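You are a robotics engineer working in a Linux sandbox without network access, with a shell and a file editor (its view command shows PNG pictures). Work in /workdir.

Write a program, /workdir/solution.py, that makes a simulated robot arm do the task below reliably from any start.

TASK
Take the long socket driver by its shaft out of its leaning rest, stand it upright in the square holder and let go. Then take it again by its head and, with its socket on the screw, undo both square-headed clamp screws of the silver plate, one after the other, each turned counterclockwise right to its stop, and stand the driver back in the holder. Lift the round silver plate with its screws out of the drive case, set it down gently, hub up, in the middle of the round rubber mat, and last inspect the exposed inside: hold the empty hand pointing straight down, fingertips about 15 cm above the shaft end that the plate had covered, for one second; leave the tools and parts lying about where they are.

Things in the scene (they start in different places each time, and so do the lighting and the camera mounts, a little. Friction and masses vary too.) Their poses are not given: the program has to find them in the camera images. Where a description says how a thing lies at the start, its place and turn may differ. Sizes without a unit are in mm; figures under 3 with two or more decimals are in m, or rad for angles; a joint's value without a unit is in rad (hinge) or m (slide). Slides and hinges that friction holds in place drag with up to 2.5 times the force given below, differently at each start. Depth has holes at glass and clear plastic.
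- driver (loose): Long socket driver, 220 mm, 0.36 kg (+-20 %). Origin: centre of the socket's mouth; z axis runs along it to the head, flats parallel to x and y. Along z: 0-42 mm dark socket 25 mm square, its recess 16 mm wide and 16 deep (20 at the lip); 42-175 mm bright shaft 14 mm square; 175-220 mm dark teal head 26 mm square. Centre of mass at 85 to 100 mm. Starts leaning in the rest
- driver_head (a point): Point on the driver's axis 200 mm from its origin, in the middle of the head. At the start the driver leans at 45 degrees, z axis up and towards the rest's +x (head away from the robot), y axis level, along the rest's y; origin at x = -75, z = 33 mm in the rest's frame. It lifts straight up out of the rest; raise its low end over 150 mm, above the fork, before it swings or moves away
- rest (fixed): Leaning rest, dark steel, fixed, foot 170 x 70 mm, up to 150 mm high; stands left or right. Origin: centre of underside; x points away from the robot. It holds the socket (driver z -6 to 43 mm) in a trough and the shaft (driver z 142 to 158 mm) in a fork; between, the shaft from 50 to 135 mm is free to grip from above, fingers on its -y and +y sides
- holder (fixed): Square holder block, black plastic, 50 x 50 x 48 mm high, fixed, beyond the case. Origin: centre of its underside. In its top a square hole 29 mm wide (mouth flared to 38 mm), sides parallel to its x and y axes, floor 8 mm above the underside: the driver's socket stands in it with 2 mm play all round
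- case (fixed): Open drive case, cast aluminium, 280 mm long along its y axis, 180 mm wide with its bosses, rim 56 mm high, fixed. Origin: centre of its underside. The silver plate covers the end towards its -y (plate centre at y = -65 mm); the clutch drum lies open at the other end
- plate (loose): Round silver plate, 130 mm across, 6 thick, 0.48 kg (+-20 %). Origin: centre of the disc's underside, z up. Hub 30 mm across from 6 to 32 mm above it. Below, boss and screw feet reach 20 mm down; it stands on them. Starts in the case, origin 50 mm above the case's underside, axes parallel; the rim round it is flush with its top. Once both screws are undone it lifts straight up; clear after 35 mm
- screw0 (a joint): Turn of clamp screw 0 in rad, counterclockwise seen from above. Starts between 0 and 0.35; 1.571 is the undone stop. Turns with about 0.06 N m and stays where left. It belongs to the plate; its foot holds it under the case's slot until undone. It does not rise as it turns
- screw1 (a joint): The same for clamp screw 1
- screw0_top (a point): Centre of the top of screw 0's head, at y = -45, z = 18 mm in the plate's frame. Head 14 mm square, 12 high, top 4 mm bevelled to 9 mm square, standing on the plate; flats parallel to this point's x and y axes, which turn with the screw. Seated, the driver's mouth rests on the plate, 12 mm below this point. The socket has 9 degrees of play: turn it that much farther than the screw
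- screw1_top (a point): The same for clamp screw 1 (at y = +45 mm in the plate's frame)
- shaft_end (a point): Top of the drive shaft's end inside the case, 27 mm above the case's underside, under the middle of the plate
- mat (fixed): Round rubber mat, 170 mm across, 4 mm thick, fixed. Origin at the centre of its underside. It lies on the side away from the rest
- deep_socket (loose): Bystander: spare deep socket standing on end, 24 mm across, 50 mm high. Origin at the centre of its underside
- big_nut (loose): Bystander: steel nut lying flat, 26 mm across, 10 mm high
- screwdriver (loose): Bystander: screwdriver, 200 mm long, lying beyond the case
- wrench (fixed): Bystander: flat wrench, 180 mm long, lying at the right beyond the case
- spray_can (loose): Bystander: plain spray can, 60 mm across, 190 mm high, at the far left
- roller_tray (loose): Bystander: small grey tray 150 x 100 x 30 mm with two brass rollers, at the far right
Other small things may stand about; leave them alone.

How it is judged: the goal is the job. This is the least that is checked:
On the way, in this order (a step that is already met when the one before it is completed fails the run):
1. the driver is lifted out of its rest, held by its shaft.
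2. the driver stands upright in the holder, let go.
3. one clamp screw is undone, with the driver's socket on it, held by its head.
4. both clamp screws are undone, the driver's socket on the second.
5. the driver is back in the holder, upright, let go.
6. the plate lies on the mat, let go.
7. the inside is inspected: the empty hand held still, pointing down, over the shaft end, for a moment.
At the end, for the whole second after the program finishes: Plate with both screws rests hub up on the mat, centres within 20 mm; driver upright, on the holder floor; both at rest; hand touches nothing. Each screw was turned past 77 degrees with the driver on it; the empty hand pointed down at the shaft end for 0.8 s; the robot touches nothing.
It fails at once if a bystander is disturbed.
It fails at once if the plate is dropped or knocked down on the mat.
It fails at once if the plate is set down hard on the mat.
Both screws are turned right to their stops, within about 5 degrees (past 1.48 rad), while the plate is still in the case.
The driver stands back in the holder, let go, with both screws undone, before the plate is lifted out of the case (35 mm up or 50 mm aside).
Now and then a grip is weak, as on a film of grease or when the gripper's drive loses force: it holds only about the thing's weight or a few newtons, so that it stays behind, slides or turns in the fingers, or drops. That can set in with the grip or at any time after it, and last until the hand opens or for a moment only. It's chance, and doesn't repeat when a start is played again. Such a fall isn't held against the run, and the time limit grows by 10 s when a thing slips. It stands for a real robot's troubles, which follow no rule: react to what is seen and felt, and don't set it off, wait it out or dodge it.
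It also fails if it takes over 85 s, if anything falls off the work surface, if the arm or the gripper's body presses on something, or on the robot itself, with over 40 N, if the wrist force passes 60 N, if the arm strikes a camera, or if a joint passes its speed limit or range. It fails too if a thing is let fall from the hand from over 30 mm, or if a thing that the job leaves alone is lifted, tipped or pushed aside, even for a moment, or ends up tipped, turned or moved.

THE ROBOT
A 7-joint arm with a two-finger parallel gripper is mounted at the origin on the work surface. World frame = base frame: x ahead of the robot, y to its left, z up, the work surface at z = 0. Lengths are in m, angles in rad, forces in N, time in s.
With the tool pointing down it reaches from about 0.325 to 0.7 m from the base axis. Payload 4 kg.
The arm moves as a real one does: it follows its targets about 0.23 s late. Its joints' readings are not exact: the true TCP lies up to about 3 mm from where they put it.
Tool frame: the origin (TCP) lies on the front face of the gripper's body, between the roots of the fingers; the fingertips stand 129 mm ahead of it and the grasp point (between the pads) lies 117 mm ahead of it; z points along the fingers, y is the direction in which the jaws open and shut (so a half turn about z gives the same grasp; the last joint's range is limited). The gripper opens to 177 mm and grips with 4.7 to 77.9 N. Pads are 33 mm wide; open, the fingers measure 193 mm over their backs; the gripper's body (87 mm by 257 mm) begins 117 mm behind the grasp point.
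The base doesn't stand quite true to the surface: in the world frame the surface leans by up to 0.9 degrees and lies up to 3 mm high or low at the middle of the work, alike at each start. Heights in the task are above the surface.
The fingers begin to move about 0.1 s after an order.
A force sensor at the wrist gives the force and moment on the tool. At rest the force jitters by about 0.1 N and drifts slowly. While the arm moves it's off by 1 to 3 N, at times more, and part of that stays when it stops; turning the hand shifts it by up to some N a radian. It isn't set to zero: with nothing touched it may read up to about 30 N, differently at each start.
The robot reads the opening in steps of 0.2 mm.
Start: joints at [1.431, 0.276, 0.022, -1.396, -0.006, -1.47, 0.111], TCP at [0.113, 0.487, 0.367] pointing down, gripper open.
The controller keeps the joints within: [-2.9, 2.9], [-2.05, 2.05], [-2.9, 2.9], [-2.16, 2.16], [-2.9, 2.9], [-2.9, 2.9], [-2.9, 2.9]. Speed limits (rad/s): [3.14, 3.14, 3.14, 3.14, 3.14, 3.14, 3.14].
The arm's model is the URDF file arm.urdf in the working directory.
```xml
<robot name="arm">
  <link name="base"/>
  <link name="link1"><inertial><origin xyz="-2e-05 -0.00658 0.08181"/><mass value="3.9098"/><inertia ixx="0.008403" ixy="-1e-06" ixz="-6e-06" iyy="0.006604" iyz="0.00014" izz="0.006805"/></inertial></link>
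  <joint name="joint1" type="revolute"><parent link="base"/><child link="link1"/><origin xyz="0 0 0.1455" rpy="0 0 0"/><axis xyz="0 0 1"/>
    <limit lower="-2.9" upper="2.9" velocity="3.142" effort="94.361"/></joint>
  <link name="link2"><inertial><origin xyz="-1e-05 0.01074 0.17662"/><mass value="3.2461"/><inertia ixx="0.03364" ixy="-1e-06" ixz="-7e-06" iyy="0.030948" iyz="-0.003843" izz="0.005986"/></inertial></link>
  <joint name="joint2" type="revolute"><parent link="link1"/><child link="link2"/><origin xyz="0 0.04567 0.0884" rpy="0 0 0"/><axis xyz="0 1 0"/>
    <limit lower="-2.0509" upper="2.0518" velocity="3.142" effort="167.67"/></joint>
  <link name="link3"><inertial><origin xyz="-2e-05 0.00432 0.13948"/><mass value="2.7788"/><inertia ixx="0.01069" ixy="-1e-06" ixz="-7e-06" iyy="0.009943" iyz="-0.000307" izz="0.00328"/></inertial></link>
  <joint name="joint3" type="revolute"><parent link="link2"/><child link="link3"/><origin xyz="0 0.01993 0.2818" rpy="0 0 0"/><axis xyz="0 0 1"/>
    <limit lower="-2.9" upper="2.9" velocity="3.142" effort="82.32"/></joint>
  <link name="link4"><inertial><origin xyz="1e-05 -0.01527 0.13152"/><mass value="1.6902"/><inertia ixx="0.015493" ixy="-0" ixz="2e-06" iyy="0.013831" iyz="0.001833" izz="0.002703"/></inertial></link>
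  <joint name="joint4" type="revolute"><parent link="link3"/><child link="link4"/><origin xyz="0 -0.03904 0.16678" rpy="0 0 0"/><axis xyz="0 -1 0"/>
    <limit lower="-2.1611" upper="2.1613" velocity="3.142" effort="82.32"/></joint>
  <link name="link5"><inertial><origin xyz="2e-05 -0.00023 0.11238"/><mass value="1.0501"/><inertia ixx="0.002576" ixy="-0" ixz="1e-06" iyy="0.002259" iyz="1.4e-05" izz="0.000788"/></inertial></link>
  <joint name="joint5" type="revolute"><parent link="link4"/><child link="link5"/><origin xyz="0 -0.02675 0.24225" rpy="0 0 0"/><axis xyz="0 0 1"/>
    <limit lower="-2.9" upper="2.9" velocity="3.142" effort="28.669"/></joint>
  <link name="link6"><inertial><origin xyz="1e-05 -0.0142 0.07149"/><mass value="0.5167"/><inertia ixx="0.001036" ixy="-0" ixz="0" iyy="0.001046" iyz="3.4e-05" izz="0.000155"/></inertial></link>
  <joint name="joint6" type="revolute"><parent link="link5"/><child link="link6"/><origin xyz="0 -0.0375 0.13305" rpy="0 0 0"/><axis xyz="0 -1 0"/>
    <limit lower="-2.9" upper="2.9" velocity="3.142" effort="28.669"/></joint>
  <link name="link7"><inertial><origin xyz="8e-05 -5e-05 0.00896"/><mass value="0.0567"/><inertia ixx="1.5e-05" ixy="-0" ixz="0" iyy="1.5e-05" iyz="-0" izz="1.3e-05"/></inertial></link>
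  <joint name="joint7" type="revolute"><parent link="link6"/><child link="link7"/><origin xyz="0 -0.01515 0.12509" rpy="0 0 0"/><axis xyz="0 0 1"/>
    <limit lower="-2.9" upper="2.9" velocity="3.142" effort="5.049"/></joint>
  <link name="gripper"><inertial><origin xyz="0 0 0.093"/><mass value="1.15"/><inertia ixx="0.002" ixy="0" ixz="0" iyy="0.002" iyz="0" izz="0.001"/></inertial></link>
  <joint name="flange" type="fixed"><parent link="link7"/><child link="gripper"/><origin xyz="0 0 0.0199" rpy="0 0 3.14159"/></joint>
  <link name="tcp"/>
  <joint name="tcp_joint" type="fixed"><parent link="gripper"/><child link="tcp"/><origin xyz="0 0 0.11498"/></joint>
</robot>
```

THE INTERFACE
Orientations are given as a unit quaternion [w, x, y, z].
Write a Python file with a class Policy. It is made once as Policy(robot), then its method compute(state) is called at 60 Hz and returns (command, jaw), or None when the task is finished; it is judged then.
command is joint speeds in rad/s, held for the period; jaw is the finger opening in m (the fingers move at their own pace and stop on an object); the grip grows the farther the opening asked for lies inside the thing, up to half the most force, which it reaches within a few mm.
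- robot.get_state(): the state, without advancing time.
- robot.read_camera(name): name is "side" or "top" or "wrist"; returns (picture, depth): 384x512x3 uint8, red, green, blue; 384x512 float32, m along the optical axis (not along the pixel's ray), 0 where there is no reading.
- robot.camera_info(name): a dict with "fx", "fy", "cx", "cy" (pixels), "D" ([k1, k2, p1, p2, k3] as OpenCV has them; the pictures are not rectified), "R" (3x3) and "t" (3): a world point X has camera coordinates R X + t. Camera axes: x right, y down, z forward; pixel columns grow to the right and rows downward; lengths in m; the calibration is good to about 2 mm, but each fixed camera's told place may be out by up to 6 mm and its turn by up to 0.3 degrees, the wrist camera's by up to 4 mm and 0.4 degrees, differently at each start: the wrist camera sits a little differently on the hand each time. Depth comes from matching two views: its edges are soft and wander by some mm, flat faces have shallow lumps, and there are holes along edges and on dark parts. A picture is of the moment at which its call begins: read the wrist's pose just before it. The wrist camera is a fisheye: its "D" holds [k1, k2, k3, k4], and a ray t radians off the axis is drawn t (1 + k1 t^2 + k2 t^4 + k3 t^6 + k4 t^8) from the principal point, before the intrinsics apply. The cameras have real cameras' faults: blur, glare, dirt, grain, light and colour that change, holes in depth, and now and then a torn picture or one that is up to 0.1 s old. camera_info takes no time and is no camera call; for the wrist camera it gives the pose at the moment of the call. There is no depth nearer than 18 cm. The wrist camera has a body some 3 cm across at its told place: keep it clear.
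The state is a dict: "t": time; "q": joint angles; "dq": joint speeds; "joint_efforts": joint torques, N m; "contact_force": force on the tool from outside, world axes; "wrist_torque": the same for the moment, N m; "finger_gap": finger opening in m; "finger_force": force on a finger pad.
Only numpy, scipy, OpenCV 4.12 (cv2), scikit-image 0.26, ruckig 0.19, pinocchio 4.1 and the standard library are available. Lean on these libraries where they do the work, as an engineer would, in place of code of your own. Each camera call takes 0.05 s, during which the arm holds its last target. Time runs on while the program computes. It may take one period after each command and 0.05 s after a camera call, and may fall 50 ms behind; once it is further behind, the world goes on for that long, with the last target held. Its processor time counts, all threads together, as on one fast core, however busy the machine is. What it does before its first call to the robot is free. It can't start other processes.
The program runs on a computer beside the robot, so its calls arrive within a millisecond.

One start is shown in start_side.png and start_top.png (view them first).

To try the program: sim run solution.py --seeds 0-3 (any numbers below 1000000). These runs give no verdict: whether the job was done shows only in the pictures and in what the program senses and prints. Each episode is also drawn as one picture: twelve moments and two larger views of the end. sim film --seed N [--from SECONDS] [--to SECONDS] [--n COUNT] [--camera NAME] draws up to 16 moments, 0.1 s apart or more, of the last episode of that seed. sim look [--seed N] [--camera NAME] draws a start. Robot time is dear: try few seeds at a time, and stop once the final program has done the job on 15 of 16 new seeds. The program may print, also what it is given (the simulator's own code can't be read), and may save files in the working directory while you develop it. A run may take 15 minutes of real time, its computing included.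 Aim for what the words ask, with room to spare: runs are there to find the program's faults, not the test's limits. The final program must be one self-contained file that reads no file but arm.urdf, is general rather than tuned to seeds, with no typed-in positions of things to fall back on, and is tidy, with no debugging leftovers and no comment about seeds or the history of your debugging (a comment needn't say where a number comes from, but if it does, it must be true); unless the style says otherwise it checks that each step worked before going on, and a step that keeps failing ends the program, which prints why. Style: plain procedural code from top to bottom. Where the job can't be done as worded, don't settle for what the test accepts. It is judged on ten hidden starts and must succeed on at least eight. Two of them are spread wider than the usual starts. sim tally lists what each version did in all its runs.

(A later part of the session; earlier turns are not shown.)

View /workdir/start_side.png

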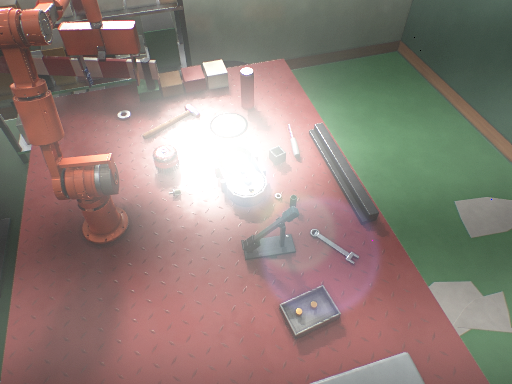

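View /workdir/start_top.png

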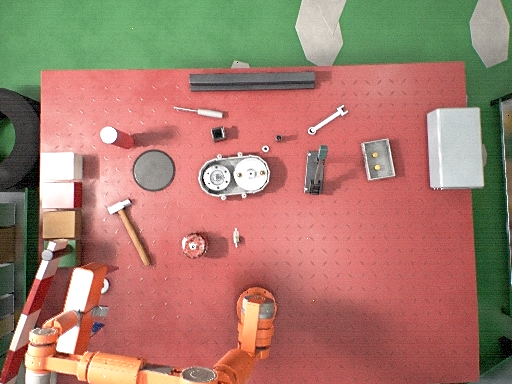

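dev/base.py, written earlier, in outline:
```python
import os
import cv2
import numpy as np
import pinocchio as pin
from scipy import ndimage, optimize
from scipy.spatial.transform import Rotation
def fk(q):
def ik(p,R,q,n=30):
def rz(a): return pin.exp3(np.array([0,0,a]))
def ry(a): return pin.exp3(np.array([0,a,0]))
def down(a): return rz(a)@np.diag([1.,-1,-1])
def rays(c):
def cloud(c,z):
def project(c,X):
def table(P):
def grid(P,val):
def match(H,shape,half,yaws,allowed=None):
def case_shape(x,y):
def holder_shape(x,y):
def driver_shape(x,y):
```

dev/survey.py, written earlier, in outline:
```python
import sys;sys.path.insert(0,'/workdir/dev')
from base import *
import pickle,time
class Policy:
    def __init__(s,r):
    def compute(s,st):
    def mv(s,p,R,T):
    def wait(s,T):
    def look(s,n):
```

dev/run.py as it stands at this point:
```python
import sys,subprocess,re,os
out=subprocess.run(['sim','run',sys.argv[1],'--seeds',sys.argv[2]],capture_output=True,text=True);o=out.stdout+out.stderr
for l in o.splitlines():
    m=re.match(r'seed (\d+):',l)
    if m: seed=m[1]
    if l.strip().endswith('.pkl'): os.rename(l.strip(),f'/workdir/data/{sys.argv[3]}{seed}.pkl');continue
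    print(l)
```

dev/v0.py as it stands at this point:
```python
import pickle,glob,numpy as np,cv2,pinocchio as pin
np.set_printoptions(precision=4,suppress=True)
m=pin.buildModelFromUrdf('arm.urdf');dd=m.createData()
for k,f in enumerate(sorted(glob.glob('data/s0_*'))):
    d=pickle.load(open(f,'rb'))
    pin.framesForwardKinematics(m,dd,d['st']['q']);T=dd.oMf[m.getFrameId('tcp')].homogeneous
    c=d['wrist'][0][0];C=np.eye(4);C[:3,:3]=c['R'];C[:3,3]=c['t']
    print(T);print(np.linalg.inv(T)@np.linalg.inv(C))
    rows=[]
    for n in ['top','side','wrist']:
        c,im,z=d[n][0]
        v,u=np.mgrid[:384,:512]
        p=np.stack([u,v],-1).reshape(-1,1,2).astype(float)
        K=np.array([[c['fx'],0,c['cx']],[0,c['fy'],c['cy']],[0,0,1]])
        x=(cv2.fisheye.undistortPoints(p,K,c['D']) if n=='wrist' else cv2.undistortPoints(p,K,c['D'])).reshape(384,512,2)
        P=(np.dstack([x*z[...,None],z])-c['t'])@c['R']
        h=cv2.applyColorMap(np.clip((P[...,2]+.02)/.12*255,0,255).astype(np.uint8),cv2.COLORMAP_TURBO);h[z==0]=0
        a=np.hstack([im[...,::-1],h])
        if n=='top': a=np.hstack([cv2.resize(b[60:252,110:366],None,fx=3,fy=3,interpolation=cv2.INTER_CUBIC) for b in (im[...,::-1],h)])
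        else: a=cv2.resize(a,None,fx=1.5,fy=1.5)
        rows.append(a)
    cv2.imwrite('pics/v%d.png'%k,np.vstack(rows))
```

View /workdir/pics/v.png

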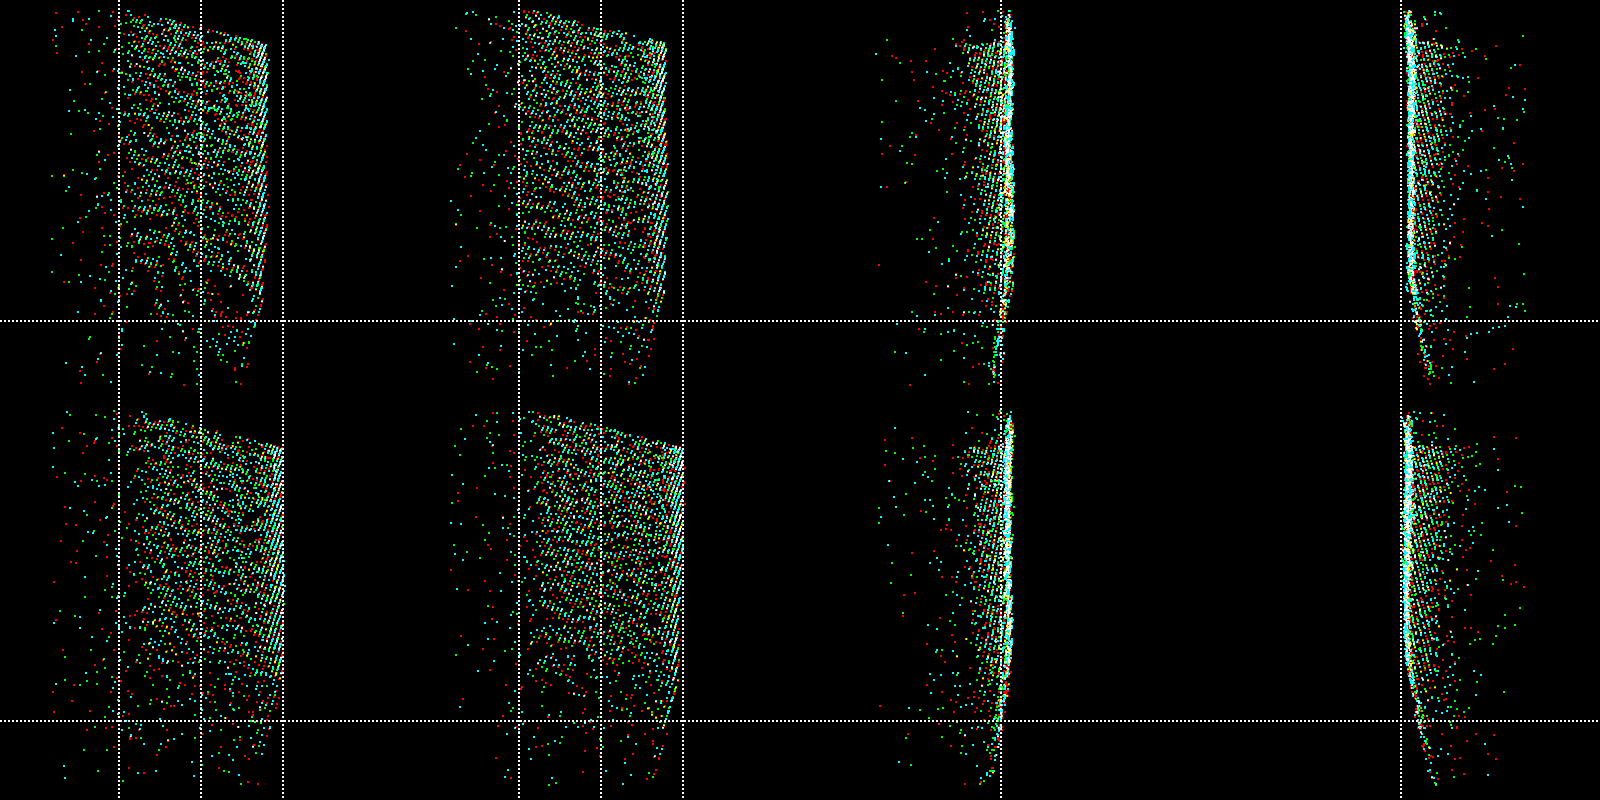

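```bash
cd /workdir; cat > dev/t5.py <<'E'
import sys,time;sys.path.insert(0,'dev')
from base import *
import pickle
np.set_printoptions(precision=2,suppress=True,linewidth=170)
res=[]
for s in range(12):
    d=pickle.load(open(f'data/start_{s}.pkl','rb'));st=d['st'];p,R=fk(st['q']);half=st['finger_gap']/2
    for c,_,z in d['wrist']:
        W=cloud(c,z);T=W[(z>0)&(abs(W[...,2])<.02)&(np.hypot(W[...,0]-p[0],W[...,1]-p[1])<.25)]
        A=np.c_[T[:,:2]-p[:2],np.ones(len(T))];m=np.ones(len(T),bool)
        for tol in (.006,.003,.002,.002): k=np.linalg.lstsq(A[m],T[m,2],rcond=None)[0];m=abs(A@k-T[:,2])<tol
        P=(W-p)@R;o=R.T@(-c['R'].T@c['t']-p)
        F=P[(z>0)&(abs(P[...,0])<.03)&(abs(abs(P[...,1])-half-.005)<.02)&(P[...,2]<.03)&(P[...,2]>-.06)]
        xs=[];ys=[];zs=[]
        for sg in (-1,1):
            G=F[F[:,1]*sg>0];B=G[(G[:,2]>-.035)&(G[:,2]<-.008)]
            x=np.percentile(B[:,0],90);y=np.median(B[abs(B[:,0]-x+.017)<.011,1]);xs.append(x);ys.append(y)
            D=G-o;t=np.maximum((x-o[0])/D[:,0],(y-o[1])/D[:,1]);Z=o[2]+t*D[:,2];X=o[0]+t*D[:,0]
            Z=Z[(X>x-.028)&(X<x-.002)]
            zs.append([np.percentile(Z,97),np.mean(Z[Z>-.025])*2+.025,np.percentile(G[:,2],85)])
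        res.append(np.r_[k[2],np.mean(zs,0)]*1000)
        print(s,k*1000,np.array(xs)*1000,np.mean(ys)*1000,(np.diff(ys)/2-half)*1000,np.mean(zs,0)*1000)
res=np.array(res)
for j in (1,2,3): 
    f=np.polyfit(res[:,j],res[:,0],1);print(f,res[:,0].std(),(res[:,0]+res[:,j]).std(),res[:,j].mean(),(np.polyval(f,res[:,j])-res[:,0]).std())
E
python dev/t5.py
```

```text
0 [ 4.19  1.76 -5.2 ] [13.33 12.96] 1.5195365372160583 [0.16] [ 3.91  4.39 -3.41]
0 [ 4.08  1.74 -5.19] [13.03 13.07] 1.2950787119332814 [0.19] [ 4.14  4.57 -3.22]
1 [ 8.03  0.52 -5.95] [12.97 13.8 ] -2.1682105176895616 [0.16] [ 5.2   5.98 -2.09]
1 [ 7.99  0.41 -5.93] [12.8  13.62] -2.18789324366242 [0.36] [ 5.22  5.82 -2.15]
2 [12.8   1.2  -7.94] [12.57 11.91] 1.1564732872520258 [0.26] [ 5.9   6.18 -1.81]
2 [12.65  1.25 -7.94] [12.36 12.06] 1.093218497357329 [0.16] [ 6.44  7.57 -1.3 ]
3 [ 6.32  0.55 -5.28] [14.92 15.15] 0.49081392116691325 [0.44] [ 4.93  6.18 -2.12]
3 [ 6.51  0.62 -5.29] [15.05 14.95] 0.34656591163878536 [0.35] [ 4.73  4.89 -2.9 ]
4 [  8.18   0.11 -11.66] [15.17 15.43] 0.5575950203802817 [0.57] [9.08 8.54 0.81]
4 [  8.29   0.08 -11.65] [15.32 15.91] 0.47748403606722584 [0.63] [9.36 9.89 0.89]
5 [10.34  1.79 -7.95] [18.15 17.44] 1.4884599891487258 [0.13] [7.43 8.32 0.79]
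5 [10.4   1.8  -7.96] [17.75 17.53] 1.5437883968014086 [0.25] [ 7.44  7.99 -0.33]
6 [ 7.36  0.08 -1.85] [14.71 14.9 ] 1.6875957401961545 [-0.05] [ 2.89  3.61 -4.61]
6 [ 7.23 -0.06 -1.87] [14.83 14.91] 1.7020639944410472 [0.05] [ 2.66  3.51 -4.56]
7 [10.37 -2.57 -4.71] [14.14 15.09] -0.6023598343128032 [0.01] [ 4.53  5.   -3.2 ]
7 [10.36 -2.53 -4.75] [14.47 15.04] -0.37051904388968326 [-0.02] [ 4.33  5.35 -3.5 ]
8 [12.95 -0.13 -8.01] [13.82 13.24] -0.7792360942551411 [0.74] [ 6.43  6.21 -2.16]
8 [12.93 -0.14 -8.  ] [13.87 13.31] -0.7326818390352221 [0.79] [ 6.16  6.83 -2.45]
9 [12.07  5.54 -4.65] [15.59 15.73] 2.1976554610167036 [-0.1] [ 4.88  5.94 -1.91]
9 [12.1   5.5  -4.64] [15.41 15.66] 2.188702446745329 [-0.13] [ 3.74  4.34 -3.82]
10 [ 6.76  2.44 -6.04] [13.56 13.33] -2.2116644911020082 [-0.12] [ 7.06  7.5  -1.74]
10 [ 6.74  2.34 -6.04] [13.3  13.55] -2.2662748546941405 [-0.12] [ 6.19  5.76 -2.57]
11 [15.01 -0.63 -7.89] [12.22 12.08] 1.9405676185221334 [0.25] [ 6.71  6.71 -2.  ]
11 [15.21 -0.54 -7.89] [11.75 12.08] 2.1364385355759072 [0.43] [ 6.61  5.66 -2.45]
[-1.31  1.  ] 2.3573965921600983 0.9557230713621541 5.665188705881403 0.7970421894220739
[-1.32  1.64] 2.3573965921600983 1.2408584507845017 6.114162371168777 1.135286251441014
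[-1.38 -9.41] 2.3573965921600983 1.309099832184498 -2.1583706840255803 1.1816380832580577
```

```bash
cd /workdir; cat > solution.py <<'E'
"""Undo the clamp screws of a drive case with a socket driver and lift its plate out."""
import os
from types import SimpleNamespace

import cv2
import numpy as np
import pinocchio as pin
from scipy import ndimage, optimize
from scipy.interpolate import CubicSpline

cv2.setNumThreads(1)

# ---------------------------------------------------------------- robot
DT = 1 / 60
LEAD = 0.15                     # s by which targets run ahead, against the arm's lag
START_Q = np.array([1.431, 0.276, 0.022, -1.396, -0.006, -1.47, 0.111])
Q_LIMIT = np.array([2.9, 2.05, 2.9, 2.16, 2.9, 2.9, 2.9])
JOINT_SPEED = 2.2
GRASP = pin.SE3(np.eye(3), np.array([0, 0, 0.117]))
TIP = 0.012                     # fingertips beyond the grasp point
TIP_OUTLINE = 0.0057            # where the depth picture's eroded outline puts them
TRAVEL = 0.25                   # height at which the fingers clear everything

# ---------------------------------------------------------------- parts
DRIVER_BOXES = [(0.0125, 0.0, 0.042), (0.007, 0.042, 0.175), (0.013, 0.175, 0.220)]
SHAFT_GRIP, HEAD_GRIP = 0.097, 0.196
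HOLDER_TOP, HOLDER_FLOOR = 0.048, 0.008
PLATE_TOP, HUB_TOP, SCREW_TOP = 0.056, 0.082, 0.068
SCREW_RADIUS = 0.045
SOCKET_PLAY = np.radians(9)
MAT_RADIUS = 0.085
SHAFT_END = 0.027

# ---------------------------------------------------------------- map of the work area
CELL = 0.004
MAP_XY = np.mgrid[0.15:0.85:CELL, -0.64:0.64:CELL].transpose(1, 2, 0)

URDF = os.path.join(os.path.dirname(os.path.abspath(__file__)), "arm.urdf")
MODEL = pin.buildModelFromUrdf(URDF if os.path.exists(URDF) else "arm.urdf")
DATA = MODEL.createData()
TCP = MODEL.getFrameId("tcp")

rig = SimpleNamespace()         # the robot, its latest state and its calibration
scene = SimpleNamespace()       # where the things were found


class Failure(Exception):
    pass


def say(text):
    print(f"{rig.state['t']:5.1f} s  {text}")


# ================================================================ geometry
def shift(x=0.0, y=0.0, z=0.0):
    return pin.SE3(np.eye(3), np.array([x, y, z], float))


def turn(x=0.0, y=0.0, z=0.0):
    return pin.SE3(pin.exp3(np.array([x, y, z], float)), np.zeros(3))


def upright(xy, z, yaw):
    return shift(*xy, z) * turn(z=yaw)


def pointing_down(xy, z, yaw):
    return upright(xy, z, yaw) * turn(x=np.pi)


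def apply(pose, points):
    return points @ pose.rotation.T + pose.translation


def yaw_of(pose):
    """Heading of a pose, taken from its y axis so that pitching does not alter it."""
    y = pose.rotation[:, 1] * np.sign(pose.rotation[2, 2])
    return np.arctan2(-y[0], y[1])


def quarter_turn_near(yaw, wanted):
    return wanted + (yaw - wanted + np.pi / 4) % (np.pi / 2) - np.pi / 4


def hand_at(q):
    pin.framesForwardKinematics(MODEL, DATA, q)
    return rig.surface.actInv(DATA.oMf[TCP] * GRASP)


def hand_now():
    return hand_at(rig.state["q"])


def joints_for(hand, q):
    """Joint angles near q for a hand pose, joint 3 left as it is; None if out of reach."""
    goal = rig.surface * hand * GRASP.inverse()
    q = q.copy()
    for _ in range(40):
        jac = pin.computeFrameJacobian(MODEL, DATA, q, TCP, pin.LOCAL_WORLD_ALIGNED)
        tcp = pin.updateFramePlacement(MODEL, DATA, TCP)
        error = np.r_[goal.translation - tcp.translation, pin.log3(goal.rotation @ tcp.rotation.T)]
        if np.abs(error).max() < 1e-6:
            return q if np.all(np.abs(q) < Q_LIMIT - 0.03) else None
        jac[:, 2] = 0
        step = jac.T @ np.linalg.solve(jac @ jac.T + 1e-6 * np.eye(6), error)
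        q += step / max(1, np.abs(step).max() / 0.3)
    return None


def reachable(hand):
    """Whether a pose can be held with the elbow and wrist well off their limits."""
    x, y, _ = hand.translation
    q = joints_for(hand, np.r_[np.arctan2(y, x), START_Q[1:]])
    return q is not None and -2.08 < q[3] < -0.4 and q[5] < -0.35 and abs(q[6]) < 2.75


# ================================================================ motion
def ease(u):
    u = np.clip(u, 0, 1)
    return u ** 3 * (10 - 15 * u + 6 * u * u)


def wait(seconds):
    for _ in range(round(seconds / DT)):
        yield rig.q


def force():
    return np.mean(rig.forces[-3:], axis=0)


def plan(poses, pace):
    """Joint targets, one per period, along straight lines with rounded corners."""
    first = last = hand_at(rig.q)
    legs, end, previous = [], 0.0, 0.0
    for pose in poses:
        way = pose.translation - last.translation
        spin = pin.log3(pose.rotation @ last.rotation.T)
        span = max(0.25 + 1.6 * np.linalg.norm(way) ** 0.6, 0.25 + 0.6 * np.linalg.norm(spin) ** 0.8) / pace
        begin = end - 0.4 * min(span, previous)
        legs.append((begin, span, way, spin))
        end, previous, last = begin + span, span, pose
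    times = np.linspace(0, end, max(12, int(end * 20)))
    path = [rig.q]
    for t in times[1:]:
        position, rotation = first.translation.copy(), first.rotation
        for begin, span, way, spin in legs:
            share = ease((t - begin) / span)
            position, rotation = position + share * way, pin.exp3(share * spin) @ rotation
        path.append(joints_for(pin.SE3(rotation, position), path[-1]))
        if path[-1] is None:
            raise Failure(f"the hand cannot reach {position.round(3)}")
    spline = CubicSpline(times, path, bc_type="clamped")
    stretch = max(1, np.abs(spline(times, 1)).max() / JOINT_SPEED)
    return spline(np.linspace(0, end, int(end * stretch / DT) + 2)[1:])


def move(*poses, pace=1.0, limit=25.0):
    """Move the hand through poses; stop and return False if it meets more than limit newtons."""
    tare = force()
    for q in plan(poses, pace):
        yield q
        if np.linalg.norm(force() - tare) > limit:
            yield rig.state["q"]
            return False
    return True


def travel(*poses, pace=1.0):
    if not (yield from move(*poses, pace=pace)):
        raise Failure("the hand met something on its way")


def set_jaw(opening):
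    """Open or shut the fingers and wait until they stand still."""
    rig.jaw = opening
    yield from wait(0.2)
    gaps = []
    while len(gaps) < 90 and (len(gaps) < 6 or abs(gaps[-1] - gaps[-6]) > 0.0005):
        gaps.append(rig.state["finger_gap"])
        yield rig.q


def lower_until_contact(depth, speed, press=7.0, give=0.002):
    """Lower the hand by at most depth, yielding sideways; True if it then rests on something."""
    tare = np.mean(rig.forces[-6:], axis=0)
    hand = hand_at(rig.q)
    floor = hand.translation[2] - depth
    pace = 0.0
    while hand.translation[2] > floor:
        felt = force() - tare
        if felt[2] > press or np.linalg.norm(felt) > 3 * press:
            yield joints_for(shift(z=0.0003) * hand_now(), rig.q)
            return True
        side = felt[:2] * max(0, 1 - 2.0 / (np.linalg.norm(felt[:2]) + 1e-9))
        pace = min(pace + 0.25 * DT, speed(hand.translation[2] - floor))
        hand = shift(*(give * side * DT), -pace * DT) * hand
        yield joints_for(hand, rig.q)
    return False


# ================================================================ cameras
def pixel_rays(info):
    rows, columns = np.mgrid[:384:4j * 24 + 0, :512:128j] if False else np.mgrid[:384, :512]
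    pixels = np.dstack([columns, rows]).reshape(-1, 1, 2).astype(float)
    undistort = cv2.fisheye.undistortPoints if len(info["D"]) == 4 else cv2.undistortPoints
    flat = undistort(pixels, intrinsics(info), np.asarray(info["D"], float))
    return np.dstack([flat.reshape(384, 512, 2), np.ones((384, 512))])


def intrinsics(info):
    return np.array([[info["fx"], 0, info["cx"]], [0, info["fy"], info["cy"]], [0, 0, 1]])


def told_pose(info):
    return pin.SE3(np.asarray(info["R"]), np.asarray(info["t"])).inverse()


def photograph(name, count=2):
    """Average a few pictures of a camera, with the arm at rest."""
    state, info = rig.robot.get_state(), rig.robot.camera_info(name)
    pictures, depths = zip(*(rig.robot.read_camera(name) for _ in range(count)))
    if name not in rig.rays:
        rig.rays[name] = pixel_rays(info)
    depths = np.array(depths)
    seen = depths > 0
    depth = depths.sum(0) / np.maximum(seen.sum(0), 1)
    depth[np.any(seen & (np.abs(depths - depth) > 0.015), axis=0)] = 0
    return SimpleNamespace(name=name, info=info, q=state["q"], gap=state["finger_gap"], depth=depth,
                           picture=np.mean(pictures, axis=0, dtype=np.float32))


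def look(count=2):
    """Let the arm settle, then photograph with the wrist camera."""
    yield from wait(0.15)
    for _ in range(30):
        if np.abs(rig.state["dq"]).max() < 0.02:
            break
        yield rig.q
    return photograph("wrist", count)


def camera_pose(view):
    if view.name == "wrist":
        return hand_at(view.q) * rig.mount
    return rig.surface.actInv(told_pose(view.info))


def point_image(view):
    return apply(camera_pose(view), rig.rays[view.name] * view.depth[..., None])


def points_of(view):
    return point_image(view)[view.depth > 0]


def resample(view, image, xy, z):
    """An image's values at the places xy of the level plane at height z."""
    local = apply(camera_pose(view).inverse(), np.dstack([xy, np.full(xy.shape[:2], z)]))
    flat = local[..., :2] / np.maximum(local[..., 2:], 1e-3)
    radius = np.linalg.norm(flat, axis=2) + 1e-12
    d = view.info["D"]
    if len(d) == 4:
        angle = np.arctan(radius)
        scale = angle / radius * np.polyval([d[3], d[2], d[1], d[0], 1], angle ** 2)
    else:
        scale = np.polyval([d[4], d[1], d[0], 1], np.minimum(radius, 1) ** 2)
    matrix = intrinsics(view.info)
    pixels = (flat * scale[..., None] * matrix.diagonal()[:2] + matrix[:2, 2]).astype(np.float32)
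    return cv2.remap(image, pixels[..., 0], pixels[..., 1], cv2.INTER_LINEAR, borderMode=cv2.BORDER_REPLICATE)


def fill_holes(image, holes):
    nearest = ndimage.distance_transform_edt(holes, return_distances=False, return_indices=True)
    return image[tuple(nearest)]


def height_image(view):
    return fill_holes(point_image(view)[..., 2].astype(np.float32), view.depth == 0)


def fit_surface(points, centre, radius):
    """Slopes and height of the work surface around a place."""
    near = (np.abs(points[:, 2]) < 0.03) & (np.linalg.norm(points[:, :2] - centre, axis=1) < radius)
    points = points[near][::5]
    if len(points) < 200:
        raise Failure("the work surface is not seen")
    basis = np.c_[points[:, :2] - centre, np.ones(len(points))]
    plane = np.array([0, 0, np.median(points[:, 2])])
    for band in (0.012, 0.006, 0.004, 0.003):
        keep = np.abs(basis @ plane - points[:, 2]) < band
        plane = np.linalg.lstsq(basis[keep], points[keep, 2], rcond=None)[0]
    return plane


def levelling(plane, centre):
    """The pose of a frame lying in a fitted plane."""
    return shift(*centre, plane[2]) * turn(x=plane[1], y=-plane[0]) * shift(*-centre)


# ================================================================ overview from the top camera
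def height_map(points):
    cells = np.round((points[:, :2] - MAP_XY[0, 0]) / CELL).astype(int)
    keep = np.all((cells >= 0) & (cells < MAP_XY.shape[:2]), axis=1) & (points[:, 2] < 0.25)
    heights = np.full(MAP_XY.shape[:2], -1, np.float32)
    np.maximum.at(heights, tuple(cells[keep].T), points[keep, 2].astype(np.float32))
    return np.maximum(fill_holes(heights, heights == -1), -0.005)


def match_shape(heights, shape, size, yaws, allowed):
    """Place and yaw at which a shape's heights best fit the map."""
    n = int(size / CELL)
    u, v = np.mgrid[-n:n + 1, -n:n + 1] * CELL
    best = (np.inf,)
    for yaw in np.radians(yaws):
        model, weight = shape(np.cos(yaw) * u + np.sin(yaw) * v, np.cos(yaw) * v - np.sin(yaw) * u)
        model, weight = model.astype(np.float32), weight.astype(np.float32) / weight.sum()
        misfit = (cv2.filter2D(heights ** 2, -1, weight) - 2 * cv2.filter2D(heights, -1, weight * model)
                  + (weight * model ** 2).sum())
        misfit[~allowed] = np.inf
        cell = np.unravel_index(misfit.argmin(), misfit.shape)
        if misfit[cell] < best[0]:
            best = (misfit[cell], MAP_XY[cell], yaw)
    return best[1:]


def case_shape(x, y):
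    from_plate, from_spine = np.hypot(x, y), np.hypot(x, y - np.clip(y, 0, 0.13))
    parts = [from_plate < 0.013, from_plate < 0.068, np.hypot(x, y - 0.13) < 0.05, from_spine < 0.072]
    return np.select(parts, [0.078, PLATE_TOP, 0.043, 0.03], 0), from_spine < 0.1


def holder_shape(x, y):
    out = np.maximum(abs(x), abs(y))
    return np.select([out < 0.014, out < 0.026], [0.015, 0.04], 0), out < 0.04


def leaning_driver_shape(x, y):
    ridge, beside = abs(y) < 0.006, (abs(y) > 0.028) & (abs(y) < 0.04)
    return np.where(ridge, 0.11 + x, 0), (abs(x) < 0.07) & (ridge | beside)


def distance_map(xy):
    return np.linalg.norm(MAP_XY - xy, axis=2)


def survey_from_above():
    scene.top, scene.side = photograph("top"), photograph("side", 1)
    middle = MAP_XY.mean(axis=(0, 1))
    rig.surface = levelling(fit_surface(points_of(scene.top), middle, 0.35), middle)
    scene.heights = height_map(points_of(scene.top))
    in_reach = (distance_map(0) > 0.3) & (distance_map(0) < 0.78)
    yaws = np.arange(-48, 49, 8)
    scene.plate, scene.plate_yaw = match_shape(scene.heights, case_shape, 0.24, yaws, in_reach)
    beyond = (MAP_XY[..., 0] > scene.plate[0] + 0.04) & (distance_map(scene.plate) < 0.35)
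    scene.holder, _ = match_shape(scene.heights, holder_shape, 0.06, [-30, 0, 30], beyond & in_reach)
    scene.rest, scene.rest_yaw = match_shape(scene.heights, leaning_driver_shape, 0.09, yaws, in_reach)
    scene.rest_side = np.sign(scene.rest[1] - scene.plate[1])


def mat_evidence(view):
    """For each map cell, how well a grey disc of the mat's size stands out around it (up to 1)."""
    red, green, blue = resample(view, view.picture, MAP_XY, 0.004).transpose(2, 0, 1)
    tone = cv2.GaussianBlur(1.3 * red - 0.5 * (green + blue), (0, 0), 1.2)
    slopes = np.gradient(tone)
    norm = np.hypot(*slopes) + 1.0
    offsets = np.mgrid[-26:27, -26:27] * CELL
    radius = np.hypot(*offsets) + 1e-9
    ring = np.exp(-0.5 * ((radius - MAT_RADIUS) / 0.003) ** 2)
    return sum(cv2.filter2D(slope / norm, -1, (ring * offset / radius / ring.sum()).astype(np.float32))
               for slope, offset in zip(slopes, offsets))


def find_mat(view):
    """The mat's centre, picked by all three cameras and placed by the wrist's."""
    close = mat_evidence(view)
    votes = sum(ndimage.maximum_filter(e, 5) for e in (close, mat_evidence(scene.top), mat_evidence(scene.side)))
    flat = ndimage.uniform_filter(scene.heights, 25) < 0.012
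    away = (MAP_XY[..., 1] - scene.plate[1]) * scene.rest_side < 0
    votes[~(flat & away)] = 0
    rough = MAP_XY[np.unravel_index(votes.argmax(), votes.shape)]
    if votes.max() < 0.8:
        raise Failure("the mat is not seen")
    close[distance_map(rough) > 0.025] = 0
    if close.max() < 0.35:
        return rough
    return MAP_XY[close > 0.9 * close.max()].mean(axis=0)


# ================================================================ close measurements
def outline(view, heights, centre, size, level, plane):
    """Places, seen as in the plane at height plane, of the blob at centre that stands above level."""
    xy = np.mgrid[-size:size:0.0005, -size:size:0.0005].transpose(1, 2, 0) + centre
    blobs, count = ndimage.label(ndimage.binary_fill_holes(resample(view, heights, xy, plane) > level))
    if count == 0:
        return np.zeros((0, 2))
    return xy[blobs == 1 + np.bincount(blobs.ravel())[1:].argmax()]


def width_of(places):
    return np.sqrt(len(places)) * 0.0005


def squareness(places):
    """Complex number whose angle is four times the yaw of a square blob."""
    spokes = (places - places.mean(axis=0)) @ [1, 1j]
    return -np.mean(spokes ** 4 / (np.abs(spokes) ** 2 + 1e-12))


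def measure_plate(view, centre, yaw):
    """Centre and yaw of the plate in the case, and its screws' squareness; None if unclear."""
    heights = height_image(view)
    for size in (0.04, 0.025):
        hub = outline(view, heights, centre, size, SCREW_TOP + 0.004, HUB_TOP - 0.005)
        if not 0.022 < width_of(hub) < 0.032:
            return None
        centre = hub.mean(axis=0)
    screws = []
    for side in (-1, 1):
        place = centre + side * SCREW_RADIUS * np.array([-np.sin(yaw), np.cos(yaw)])
        for size in (0.018, 0.013):
            head = outline(view, heights, place, size, PLATE_TOP + 0.005, PLATE_TOP + 0.0065)
            if not 0.009 < width_of(head) < 0.02:
                return None
            place = head.mean(axis=0)
        screws.append((place, squareness(head)))
    across = screws[1][0] - screws[0][0]
    if abs(np.linalg.norm(across) - 2 * SCREW_RADIUS) > 0.004:
        return None
    return ((centre + screws[0][0] + screws[1][0]) / 3, np.arctan2(-across[0], across[1]),
            np.array([screws[0][1], screws[1][1]]))


def fingertip_depth(view):
    """How far beyond the grasp point the fingers' outline ends, with the mount as it is believed."""
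    points = apply(hand_at(view.q).inverse(), points_of(view))
    eye = rig.mount.translation
    tips = []
    for side in (-1, 1):
        finger = points[(abs(points[:, 0]) < 0.03) & (abs(side * points[:, 1] - view.gap / 2 - 0.005) < 0.02)
                        & (points[:, 2] > -0.06) & (points[:, 2] < 0.03)]
        middle = finger[(finger[:, 2] > -0.035) & (finger[:, 2] < -0.008)]
        if len(middle) < 100:
            return TIP_OUTLINE
        flank = np.percentile(middle[:, 0], 90)
        pad = np.median(middle[abs(middle[:, 0] - flank + 0.017) < 0.011, 1])
        rays = finger - eye
        hits = eye + rays * np.maximum((flank - eye[0]) / rays[:, 0], (pad - eye[1]) / rays[:, 1])[:, None]
        tips.append(np.percentile(hits[abs(hits[:, 0] - flank + 0.015) < 0.013, 2], 97))
    return np.mean(tips)


def calibrate(views):
    """Correct the wrist camera's mount and the surface from two views half a turn apart."""
    planes = np.array([fit_surface(points_of(view), scene.plate, 0.22) for view in views])
    to_hand = hand_at(views[0].q).rotation.T
    lean = (planes[0] - planes[1]) / 2
    rig.mount = turn(*to_hand @ [-lean[1], lean[0], 0]) * rig.mount
    rig.surface = rig.surface * levelling(planes.mean(axis=0), scene.plate)
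    plates = [measure_plate(view, scene.plate, scene.plate_yaw) for view in views]
    if any(plate is None for plate in plates):
        return False
    rig.mount = shift(*to_hand @ np.r_[(plates[1][0] - plates[0][0]) / 2, 0]) * rig.mount
    scene.plate = (plates[0][0] + plates[1][0]) / 2
    scene.plate_yaw = (plates[0][1] + plates[1][1]) / 2
    seen = quarter_turn_near(np.angle(plates[0][2] + plates[1][2]) / 4 - scene.plate_yaw, 0.175)
    scene.screw_turns = np.clip(seen, 0, 0.35)
    return True


def measure_holder(view):
    heights, centre = height_image(view), scene.holder
    for size in (0.055, 0.04):
        block = outline(view, heights, centre, size, HOLDER_TOP / 2, HOLDER_TOP)
        if not 0.045 < width_of(block) < 0.056:
            return False
        centre = block.mean(axis=0)
    scene.holder, scene.holder_yaw = centre, np.angle(squareness(block)) / 4
    return True


def driver_misfit(driver, points, eye):
    """Distance of each point from those faces of the driver that are turned to the camera."""
    inverse = driver.inverse()
    local, eye = apply(inverse, points), apply(inverse, eye)
    distances = []
    for half, low, high in DRIVER_BOXES:
        lower, upper = np.array([-half, -half, low]), np.array([half, half, high])
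        outside = np.c_[lower - local, local - upper]
        facing = np.r_[lower - eye, eye - upper] > 0
        beyond = np.linalg.norm(np.maximum(outside, 0), axis=1)
        distances.append(np.hypot(beyond, np.minimum(outside[:, facing].max(axis=1), 0)))
    return np.min(distances, axis=0)


def fit_driver(points, eye, guess, freedoms, reach=0.012):
    """Fit the driver to points; the columns of freedoms are its allowed twists about its middle."""
    def pose_for(amounts):
        return guess * shift(z=0.11) * pin.exp6(freedoms @ amounts) * shift(z=-0.11)

    amounts = np.zeros(freedoms.shape[1])
    for band in (reach, 0.006, 0.003):
        near = points[driver_misfit(pose_for(amounts), points, eye) < 1.5 * band]
        near = near[::1 + len(near) // 700]
        if len(near) < 30:
            return guess, 0
        amounts = optimize.least_squares(
            lambda a: np.r_[driver_misfit(pose_for(a), near, eye), 0.1 * a], amounts,
            loss="cauchy", f_scale=band / 2, max_nfev=12, xtol=1e-3, ftol=1e-3).x
    driver = pose_for(amounts)
    hits = apply(driver.inverse(), points[driver_misfit(driver, points, eye) < 0.0025])
    return driver, np.mean(np.histogram(hits[:, 2], 22, (0, 0.22))[0] >= 5)


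def points_near(view, driver, radius):
    points = points_of(view)
    local = apply(driver.inverse(), points)
    return points[(np.hypot(local[:, 0], local[:, 1]) < radius) & (abs(local[:, 2] - 0.11) < 0.11 + radius)]


def find_leaning_driver(view):
    heights = height_map(points_of(view))
    place, yaw = match_shape(heights, leaning_driver_shape, 0.09, np.degrees(scene.rest_yaw) + np.arange(-20, 21, 5),
                             distance_map(scene.rest) < 0.04)
    guess = upright(place, 0.1, yaw) * turn(y=np.pi / 4) * shift(z=-0.095)
    points = points_near(view, guess, 0.035)
    freedoms = np.c_[np.eye(6)[:, :3], np.r_[0, 0, 0, 10 * guess.rotation[2]]]
    return fit_driver(points[points[:, 2] > 0.03], camera_pose(view).translation, guess, freedoms)


def held_driver(view):
    """The driver's pose in the hand, starting from where it is believed to be."""
    hand = hand_at(view.q)
    points = points_near(view, hand * scene.in_hand, 0.08)
    local = apply(hand.inverse(), points)
    finger = (abs(local[:, 0]) < 0.025) & (local[:, 2] < TIP + 0.01) & (abs(local[:, 1]) > view.gap / 2 - 0.002)
    points = points[(abs(local[:, 1]) < 0.016) & ~finger]
    back = scene.in_hand.rotation.T
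    freedoms = np.c_[np.r_[back[:, 0], 0, 0, 0], np.r_[back[:, 2], 0, 0, 0], np.r_[0, 0, 0, 10 * back[:, 1]]]
    driver, cover = fit_driver(points, camera_pose(view).translation, hand * scene.in_hand, freedoms)
    return hand.actInv(driver), cover


# ================================================================ the job
def hand_for(driver):
    return driver * scene.in_hand.inverse()


def survey():
    yield from wait(0.1)
    survey_from_above()
    fingers = photograph("wrist", 3)
    rig.mount = hand_at(fingers.q).actInv(rig.surface.actInv(told_pose(fingers.info)))
    rig.mount = shift(z=np.clip(TIP_OUTLINE - fingertip_depth(fingers), -0.005, 0.005)) * rig.mount
    rig.jaw = 0.11
    yaw = scene.plate_yaw
    yield from travel(pointing_down(scene.plate, TRAVEL, yaw + np.pi / 2))
    views = []
    for side in (1, -1):
        via = [pointing_down(scene.plate, 0.115, yaw)] if side < 0 else []
        yield from travel(*via, pointing_down(scene.plate, 0.115, yaw + side * np.pi / 2))
        views.append((yield from look(3)))
    if not calibrate(views):
        raise Failure("the plate and its screws are not seen")
    yield from travel(pointing_down(scene.holder - [rig.mount.translation[0], 0], 0.115, 0))
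    if not measure_holder((yield from look())):
        raise Failure("the holder is not seen")
    say(f"plate {scene.plate} {np.degrees(scene.plate_yaw):.1f} screws {np.degrees(scene.screw_turns)} "
        f"holder {scene.holder} {np.degrees(scene.holder_yaw):.1f} mount {rig.mount.translation}")


def take_from_rest():
    rig.jaw = 0.07
    here = hand_at(rig.q)
    yield from travel(shift(z=TRAVEL - here.translation[2]) * here, pointing_down(scene.rest, TRAVEL, scene.rest_yaw))
    driver, cover = find_leaning_driver((yield from look()))
    say(f"driver {driver.translation} {np.degrees(yaw_of(driver)):.1f} cover {cover:.2f}")
    grip = apply(driver, np.array([0, 0, SHAFT_GRIP]))
    hand = pointing_down(grip[:2], grip[2] - 0.002, yaw_of(driver))
    rig.jaw = 0.045
    yield from travel(shift(z=0.11) * hand, hand)
    yield from wait(0.1)
    yield from set_jaw(0)
    scene.in_hand = hand_now().actInv(driver)
    scene.in_hand.translation[1] = 0
    say(f"gap {rig.state['finger_gap']:.4f} force {rig.state['finger_force']:.1f}")
    yield from travel(shift(z=0.15) * hand, pace=0.8)
    report_hold((yield from look()))


def report_hold(view):
    seen, cover = held_driver(view)
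    delta = scene.in_hand.actInv(seen)
    say(f"in hand: {(delta.translation * 1000).round(1)} {np.degrees(pin.log3(delta.rotation)).round(1)} cover {cover:.2f}")


def stand_in_holder(yaw):
    yield from wait(0.2)
    met = yield from lower_until_contact(HOLDER_TOP + 0.012 - HOLDER_FLOOR + 0.008,
                                         lambda left: 0.012 if left < 0.014 else 0.03)
    yield from wait(0.2)
    say(f"holder: met {met} at {((hand_now() * scene.in_hand).translation - np.r_[scene.holder, HOLDER_FLOOR]) * 1000}")
    yield from set_jaw(0.06)


def carry_to_holder():
    for wanted in (0, scene.rest_side * np.pi / 2):
        yaw = quarter_turn_near(scene.holder_yaw, wanted)
        if all(reachable(hand_for(upright(scene.holder, z, yaw))) for z in (0, 0.15)):
            break
    yield from travel(hand_for(upright(scene.holder, 0.15, yaw)), hand_for(upright(scene.holder, HOLDER_TOP + 0.012, yaw)),
                      pace=0.8)
    report_hold((yield from look()))
    yield from stand_in_holder(yaw)


def take_by_head():
    here = hand_at(rig.q)
    yaw = quarter_turn_near(scene.holder_yaw, 0)
    for lean in np.radians([0, 4, 8, 12, 16]):
        grasp = shift(z=HEAD_GRIP) * turn(y=-lean) * turn(x=np.pi)
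        if reachable(upright(scene.holder, 0.075, yaw) * grasp):
            break
    guess = upright(scene.holder, HOLDER_FLOOR, yaw)
    clear = here * shift(z=-0.05)
    yield from travel(clear, shift(z=0.26 - clear.translation[2]) * clear, shift(z=0.055) * guess * grasp)
    view = yield from look()
    head = outline(view, height_image(view), scene.holder, 0.035, 0.215, 0.222)
    say(f"head {(head.mean(axis=0) - scene.holder) * 1000} width {width_of(head):.4f} "
        f"yaw {np.degrees(quarter_turn_near(np.angle(squareness(head)) / 4 - yaw, 0)):.1f} lean {lean:.2f}")
    driver = upright(head.mean(axis=0), HOLDER_FLOOR, yaw)
    yield from travel(driver * grasp)
    yield from wait(0.1)
    yield from set_jaw(0)
    scene.in_hand = grasp.inverse()
    say(f"gap {rig.state['finger_gap']:.4f} force {rig.state['finger_force']:.1f}")
    yield from travel(hand_for(shift(z=0.06) * driver), pace=0.8)
    report_hold((yield from look()))


def undo_screw(index):
    place = scene.plate + (2 * index - 1) * SCREW_RADIUS * np.array([-np.sin(scene.plate_yaw), np.cos(scene.plate_yaw)])
    closed = scene.plate_yaw - np.pi / 2
    yaw = closed + scene.screw_turns[index]
    driver = hand_at(rig.q) * scene.in_hand
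    inward = driver.translation[:2] + 0.2 * (place - driver.translation[:2])
    yield from travel(hand_for(upright(inward if index else driver.translation[:2], 0.1, yaw_of(driver))),
                      hand_for(upright(place, 0.1, yaw)), hand_for(upright(place, SCREW_TOP + 0.008, yaw)), pace=0.9)
    report_hold((yield from look()))
    met = yield from lower_until_contact(0.026, lambda left: 0.012)
    yield from wait(0.2)
    driver = hand_at(rig.q) * scene.in_hand
    say(f"screw: met {met} at {(driver.translation - np.r_[place, PLATE_TOP]) * 1000}")
    if driver.translation[2] > PLATE_TOP + 0.004:
        raise Failure("not seated")
    end = closed + np.pi / 2 + SOCKET_PLAY + np.radians(5)
    xy, z = driver.translation[:2], driver.translation[2] + 0.0005
    yield from travel(hand_for(upright(xy, z, end - 0.25)), pace=0.7)
    yield from travel(hand_for(upright(xy, z, end)), pace=0.4)
    yield from wait(0.3)
    yield from travel(hand_for(upright(xy, z, closed + np.pi / 2 + 0.03)))


def return_driver():
    yaw = quarter_turn_near(scene.holder_yaw, 0)
    driver = hand_at(rig.q) * scene.in_hand
    near = scene.holder + 0.2 * (driver.translation[:2] - scene.holder)
    yield from travel(hand_for(shift(z=0.1 - driver.translation[2]) * driver), hand_for(upright(near, 0.1, yaw)),
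                      hand_for(upright(scene.holder, HOLDER_TOP + 0.012, yaw)), pace=0.9)
    report_hold((yield from look()))
    yield from stand_in_holder(yaw)
    yield from travel(shift(z=0.06) * hand_at(rig.q), pointing_down(scene.plate, 0.265, scene.plate_yaw))


def free_yaw(xy, yaws):
    """The first of the yaws that keeps the gripper's body well clear of tall things, else the best."""
    tall = MAP_XY[(scene.heights > 0.14) & (distance_map(scene.rest) > 0.11)]
    tall = np.r_[tall, [scene.holder]] - xy
    room = [np.linalg.norm(np.maximum(abs(tall @ turn(z=yaw).rotation[:2, :2]) - [0.044, 0.129], 0), axis=1).min()
            for yaw in yaws]
    return yaws[np.argmax(np.minimum(room, 0.06))]


def move_plate():
    scene.mat = find_mat((yield from look()))
    say(f"mat {scene.mat}")
    yaw = free_yaw(scene.plate, scene.plate_yaw + np.radians([90, -90]))
    hand = pointing_down(scene.plate, PLATE_TOP + TIP + 0.005, yaw)
    rig.jaw = 0.055
    yield from travel(shift(z=0.08) * hand, hand)
    yield from wait(0.1)
    yield from set_jaw(0)
    say(f"gap {rig.state['finger_gap']:.4f} force {rig.state['finger_force']:.1f}")
    yield from travel(shift(z=0.075) * hand, pace=0.6)
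    yield from look()
    yaw = free_yaw(scene.mat, yaw - np.sign(yaw) * np.radians([0, 20, -20, 40, -40, 60, 80, 100]))
    rests = hand.translation[2] - 0.050 + 0.024
    yield from travel(pointing_down(scene.mat, hand.translation[2] + 0.075, yaw),
                      pointing_down(scene.mat, rests + 0.008, yaw), pace=0.8)
    yield from look()
    met = yield from lower_until_contact(0.016, lambda left: 0.01, press=5.0, give=0)
    yield from wait(0.2)
    say(f"mat: met {met} at {(hand_now().translation[2] - rests) * 1000:.1f}")
    yield from set_jaw(0.06)
    yield from travel(pointing_down(scene.mat, TRAVEL, yaw), pointing_down(scene.plate, TRAVEL, yaw),
                      pointing_down(scene.plate, SHAFT_END + 0.15 + TIP, yaw))
    yield from look()
    yield from wait(1.3)


def job():
    try:
        yield from survey()
        yield from take_from_rest()
        yield from carry_to_holder()
        yield from take_by_head()
        yield from undo_screw(1)
        yield from undo_screw(0)
        yield from return_driver()
        yield from move_plate()
        say("done")
    except Failure as reason:
        say(f"stopped: {reason}")


class Policy:
    def __init__(self, robot):
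        rig.robot, rig.rays, rig.forces = robot, {}, []
        rig.surface = pin.SE3.Identity()
        rig.q, rig.sent, rig.jaw = START_Q.copy(), START_Q.copy(), 0.177
        self.steps = job()

    def compute(self, state):
        rig.state = state
        rig.forces = rig.forces[-11:] + [state["contact_force"]]
        q = next(self.steps, None)
        if q is None:
            return None
        speeds = np.clip((q + LEAD * (q - rig.q) / DT - rig.sent) / DT, -2.9, 2.9)
        rig.q, rig.sent = q, rig.sent + speeds * DT
        return speeds, rig.jaw
E
sed -i 's/np.mgrid\[:384:4j \* 24 + 0, :512:128j\] if False else //' solution.py
cat > dev/logged.py <<'E'
import sys,pickle,time,traceback,os
sys.path.insert(0,'/workdir')
import numpy as np
import solution as S
np.set_printoptions(precision=4,suppress=True,linewidth=170)
views=[];log=[];marks=[]
_ph=S.photograph
def ph(n,c=2):
    v=_ph(n,c)
    d=dict(vars(v));d['picture']=v.picture.astype(np.uint8);d['t']=S.rig.state['t']
    d['surface']=S.rig.surface.homogeneous.copy();d['mount']=S.rig.mount.homogeneous.copy() if hasattr(S.rig,'mount') else None
    d['scene']={k:(x.homogeneous.copy() if hasattr(x,'homogeneous') else x) for k,x in vars(S.scene).items() if k not in('top','side') and not hasattr(x,'depth')}
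    views.append(d);return v
S.photograph=ph
if os.path.exists('/workdir/dev/hook.py'): exec(open('/workdir/dev/hook.py').read())
class Policy(S.Policy):
    def compute(s,st):
        try: r=super().compute(st)
        except Exception: traceback.print_exc(file=sys.stdout); r=None
        log.append((st,S.rig.q,S.rig.jaw))
        if r is None or st['t']>84.5 and not getattr(s,'d',0):
            s.d=1
            fn='/workdir/data/l_%d_%d.pkl'%(time.time()*1000%1e8,os.getpid());pickle.dump((log,views),open(fn,'wb'));print(fn)
        return r
E
time python dev/run.py dev/logged.py 0,6 L
```

```text
seed 0: ran (58.08 s, 0.24 s of it while the program computed)
  peaks (forces smoothed over 0.04 s; joint_speed as a share of its limit): {'wrist_N': 8.99, 'joint_speed': 0.72}
  printed:
      7.5 s  plate [ 0.5199 -0.0235] -13.8 screws [15.0347 11.5506] holder [0.6998 0.1111] -0.8 mount [ 0.0854 -0.0061 -0.2099]
      9.3 s  driver [0.4233 0.2351 0.0312] 7.5 cover 0.82
     10.9 s  gap 0.0139 force 38.9
     12.0 s  in hand: [-0.3 -0.   0.5] [0.  0.2 0. ] cover 0.68
     15.1 s  in hand: [-0.5  0.  -0.1] [0.  0.2 0. ] cover 0.68
     17.9 s  holder: met True at [0.5045 0.6963 1.3774]
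     21.8 s  head [0.0066 0.1148] width 0.0261 yaw -0.4 lean 0.07
     23.0 s  gap 0.0259 force 38.9
     23.8 s  in hand: [-1.2 -0.   0.9] [ 0.   0.1 -0. ] cover 0.95
     26.1 s  in hand: [-0.8 -0.   1. ] [-0. -0. -0.] cover 0.95
     28.3 s  screw: met True at [-0.2331  0.2425 -1.164 ]
     33.5 s  in hand: [-1.2 -0.   1.1] [-0.   0.1  0. ] cover 0.95
     35.8 s  screw: met True at [ 1.7364  0.2145 -0.8409]
     41.0 s  in hand: [-0.8 -0.   0.8] [-0.  0. -0.] cover 0.95
     44.0 s  holder: met True at [ 0.9239  0.5372 -1.3504]
     46.0 s  mat [ 0.4239 -0.2995]
     48.4 s  gap 0.0290 force 38.9
     52.8 s  mat: met True at -0.1
     56.7 s  done
seed 6: ran (20.26 s, 0.19 s of it while the program computed)
  peaks (forces smoothed over 0.04 s; joint_speed as a share of its limit): {'wrist_N': 3.19, 'joint_speed': 0.72}
  printed:
      7.4 s  plate [0.4816 0.017 ] -3.5 screws [ 2.71  11.035] holder [0.6593 0.1495] -0.2 mount [ 0.083  -0.0054 -0.2091]
      9.3 s  driver [ 0.4925 -0.1743  0.0338] -17.7 cover 1.00
     10.9 s  gap 0.0139 force 38.9
     12.0 s  in hand: [-0. -0.  0.] [ 0.  0. -0.] cover 0.00
     15.1 s  in hand: [-0.  0.  0.] [0. 0. 0.] cover 0.00
     18.3 s  holder: met False at [-0.0135  0.4587 -8.2928]
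     19.0 s  stopped: the hand cannot reach [0.659 0.183 0.214]
seed 0 drawn, picture: /workdir/pics/film_20_0.png
seed 6 drawn, picture: /workdir/pics/film_20_6.png
2 run

real	1m11.500s
user	0m0.053s
sys	0m0.013s
```

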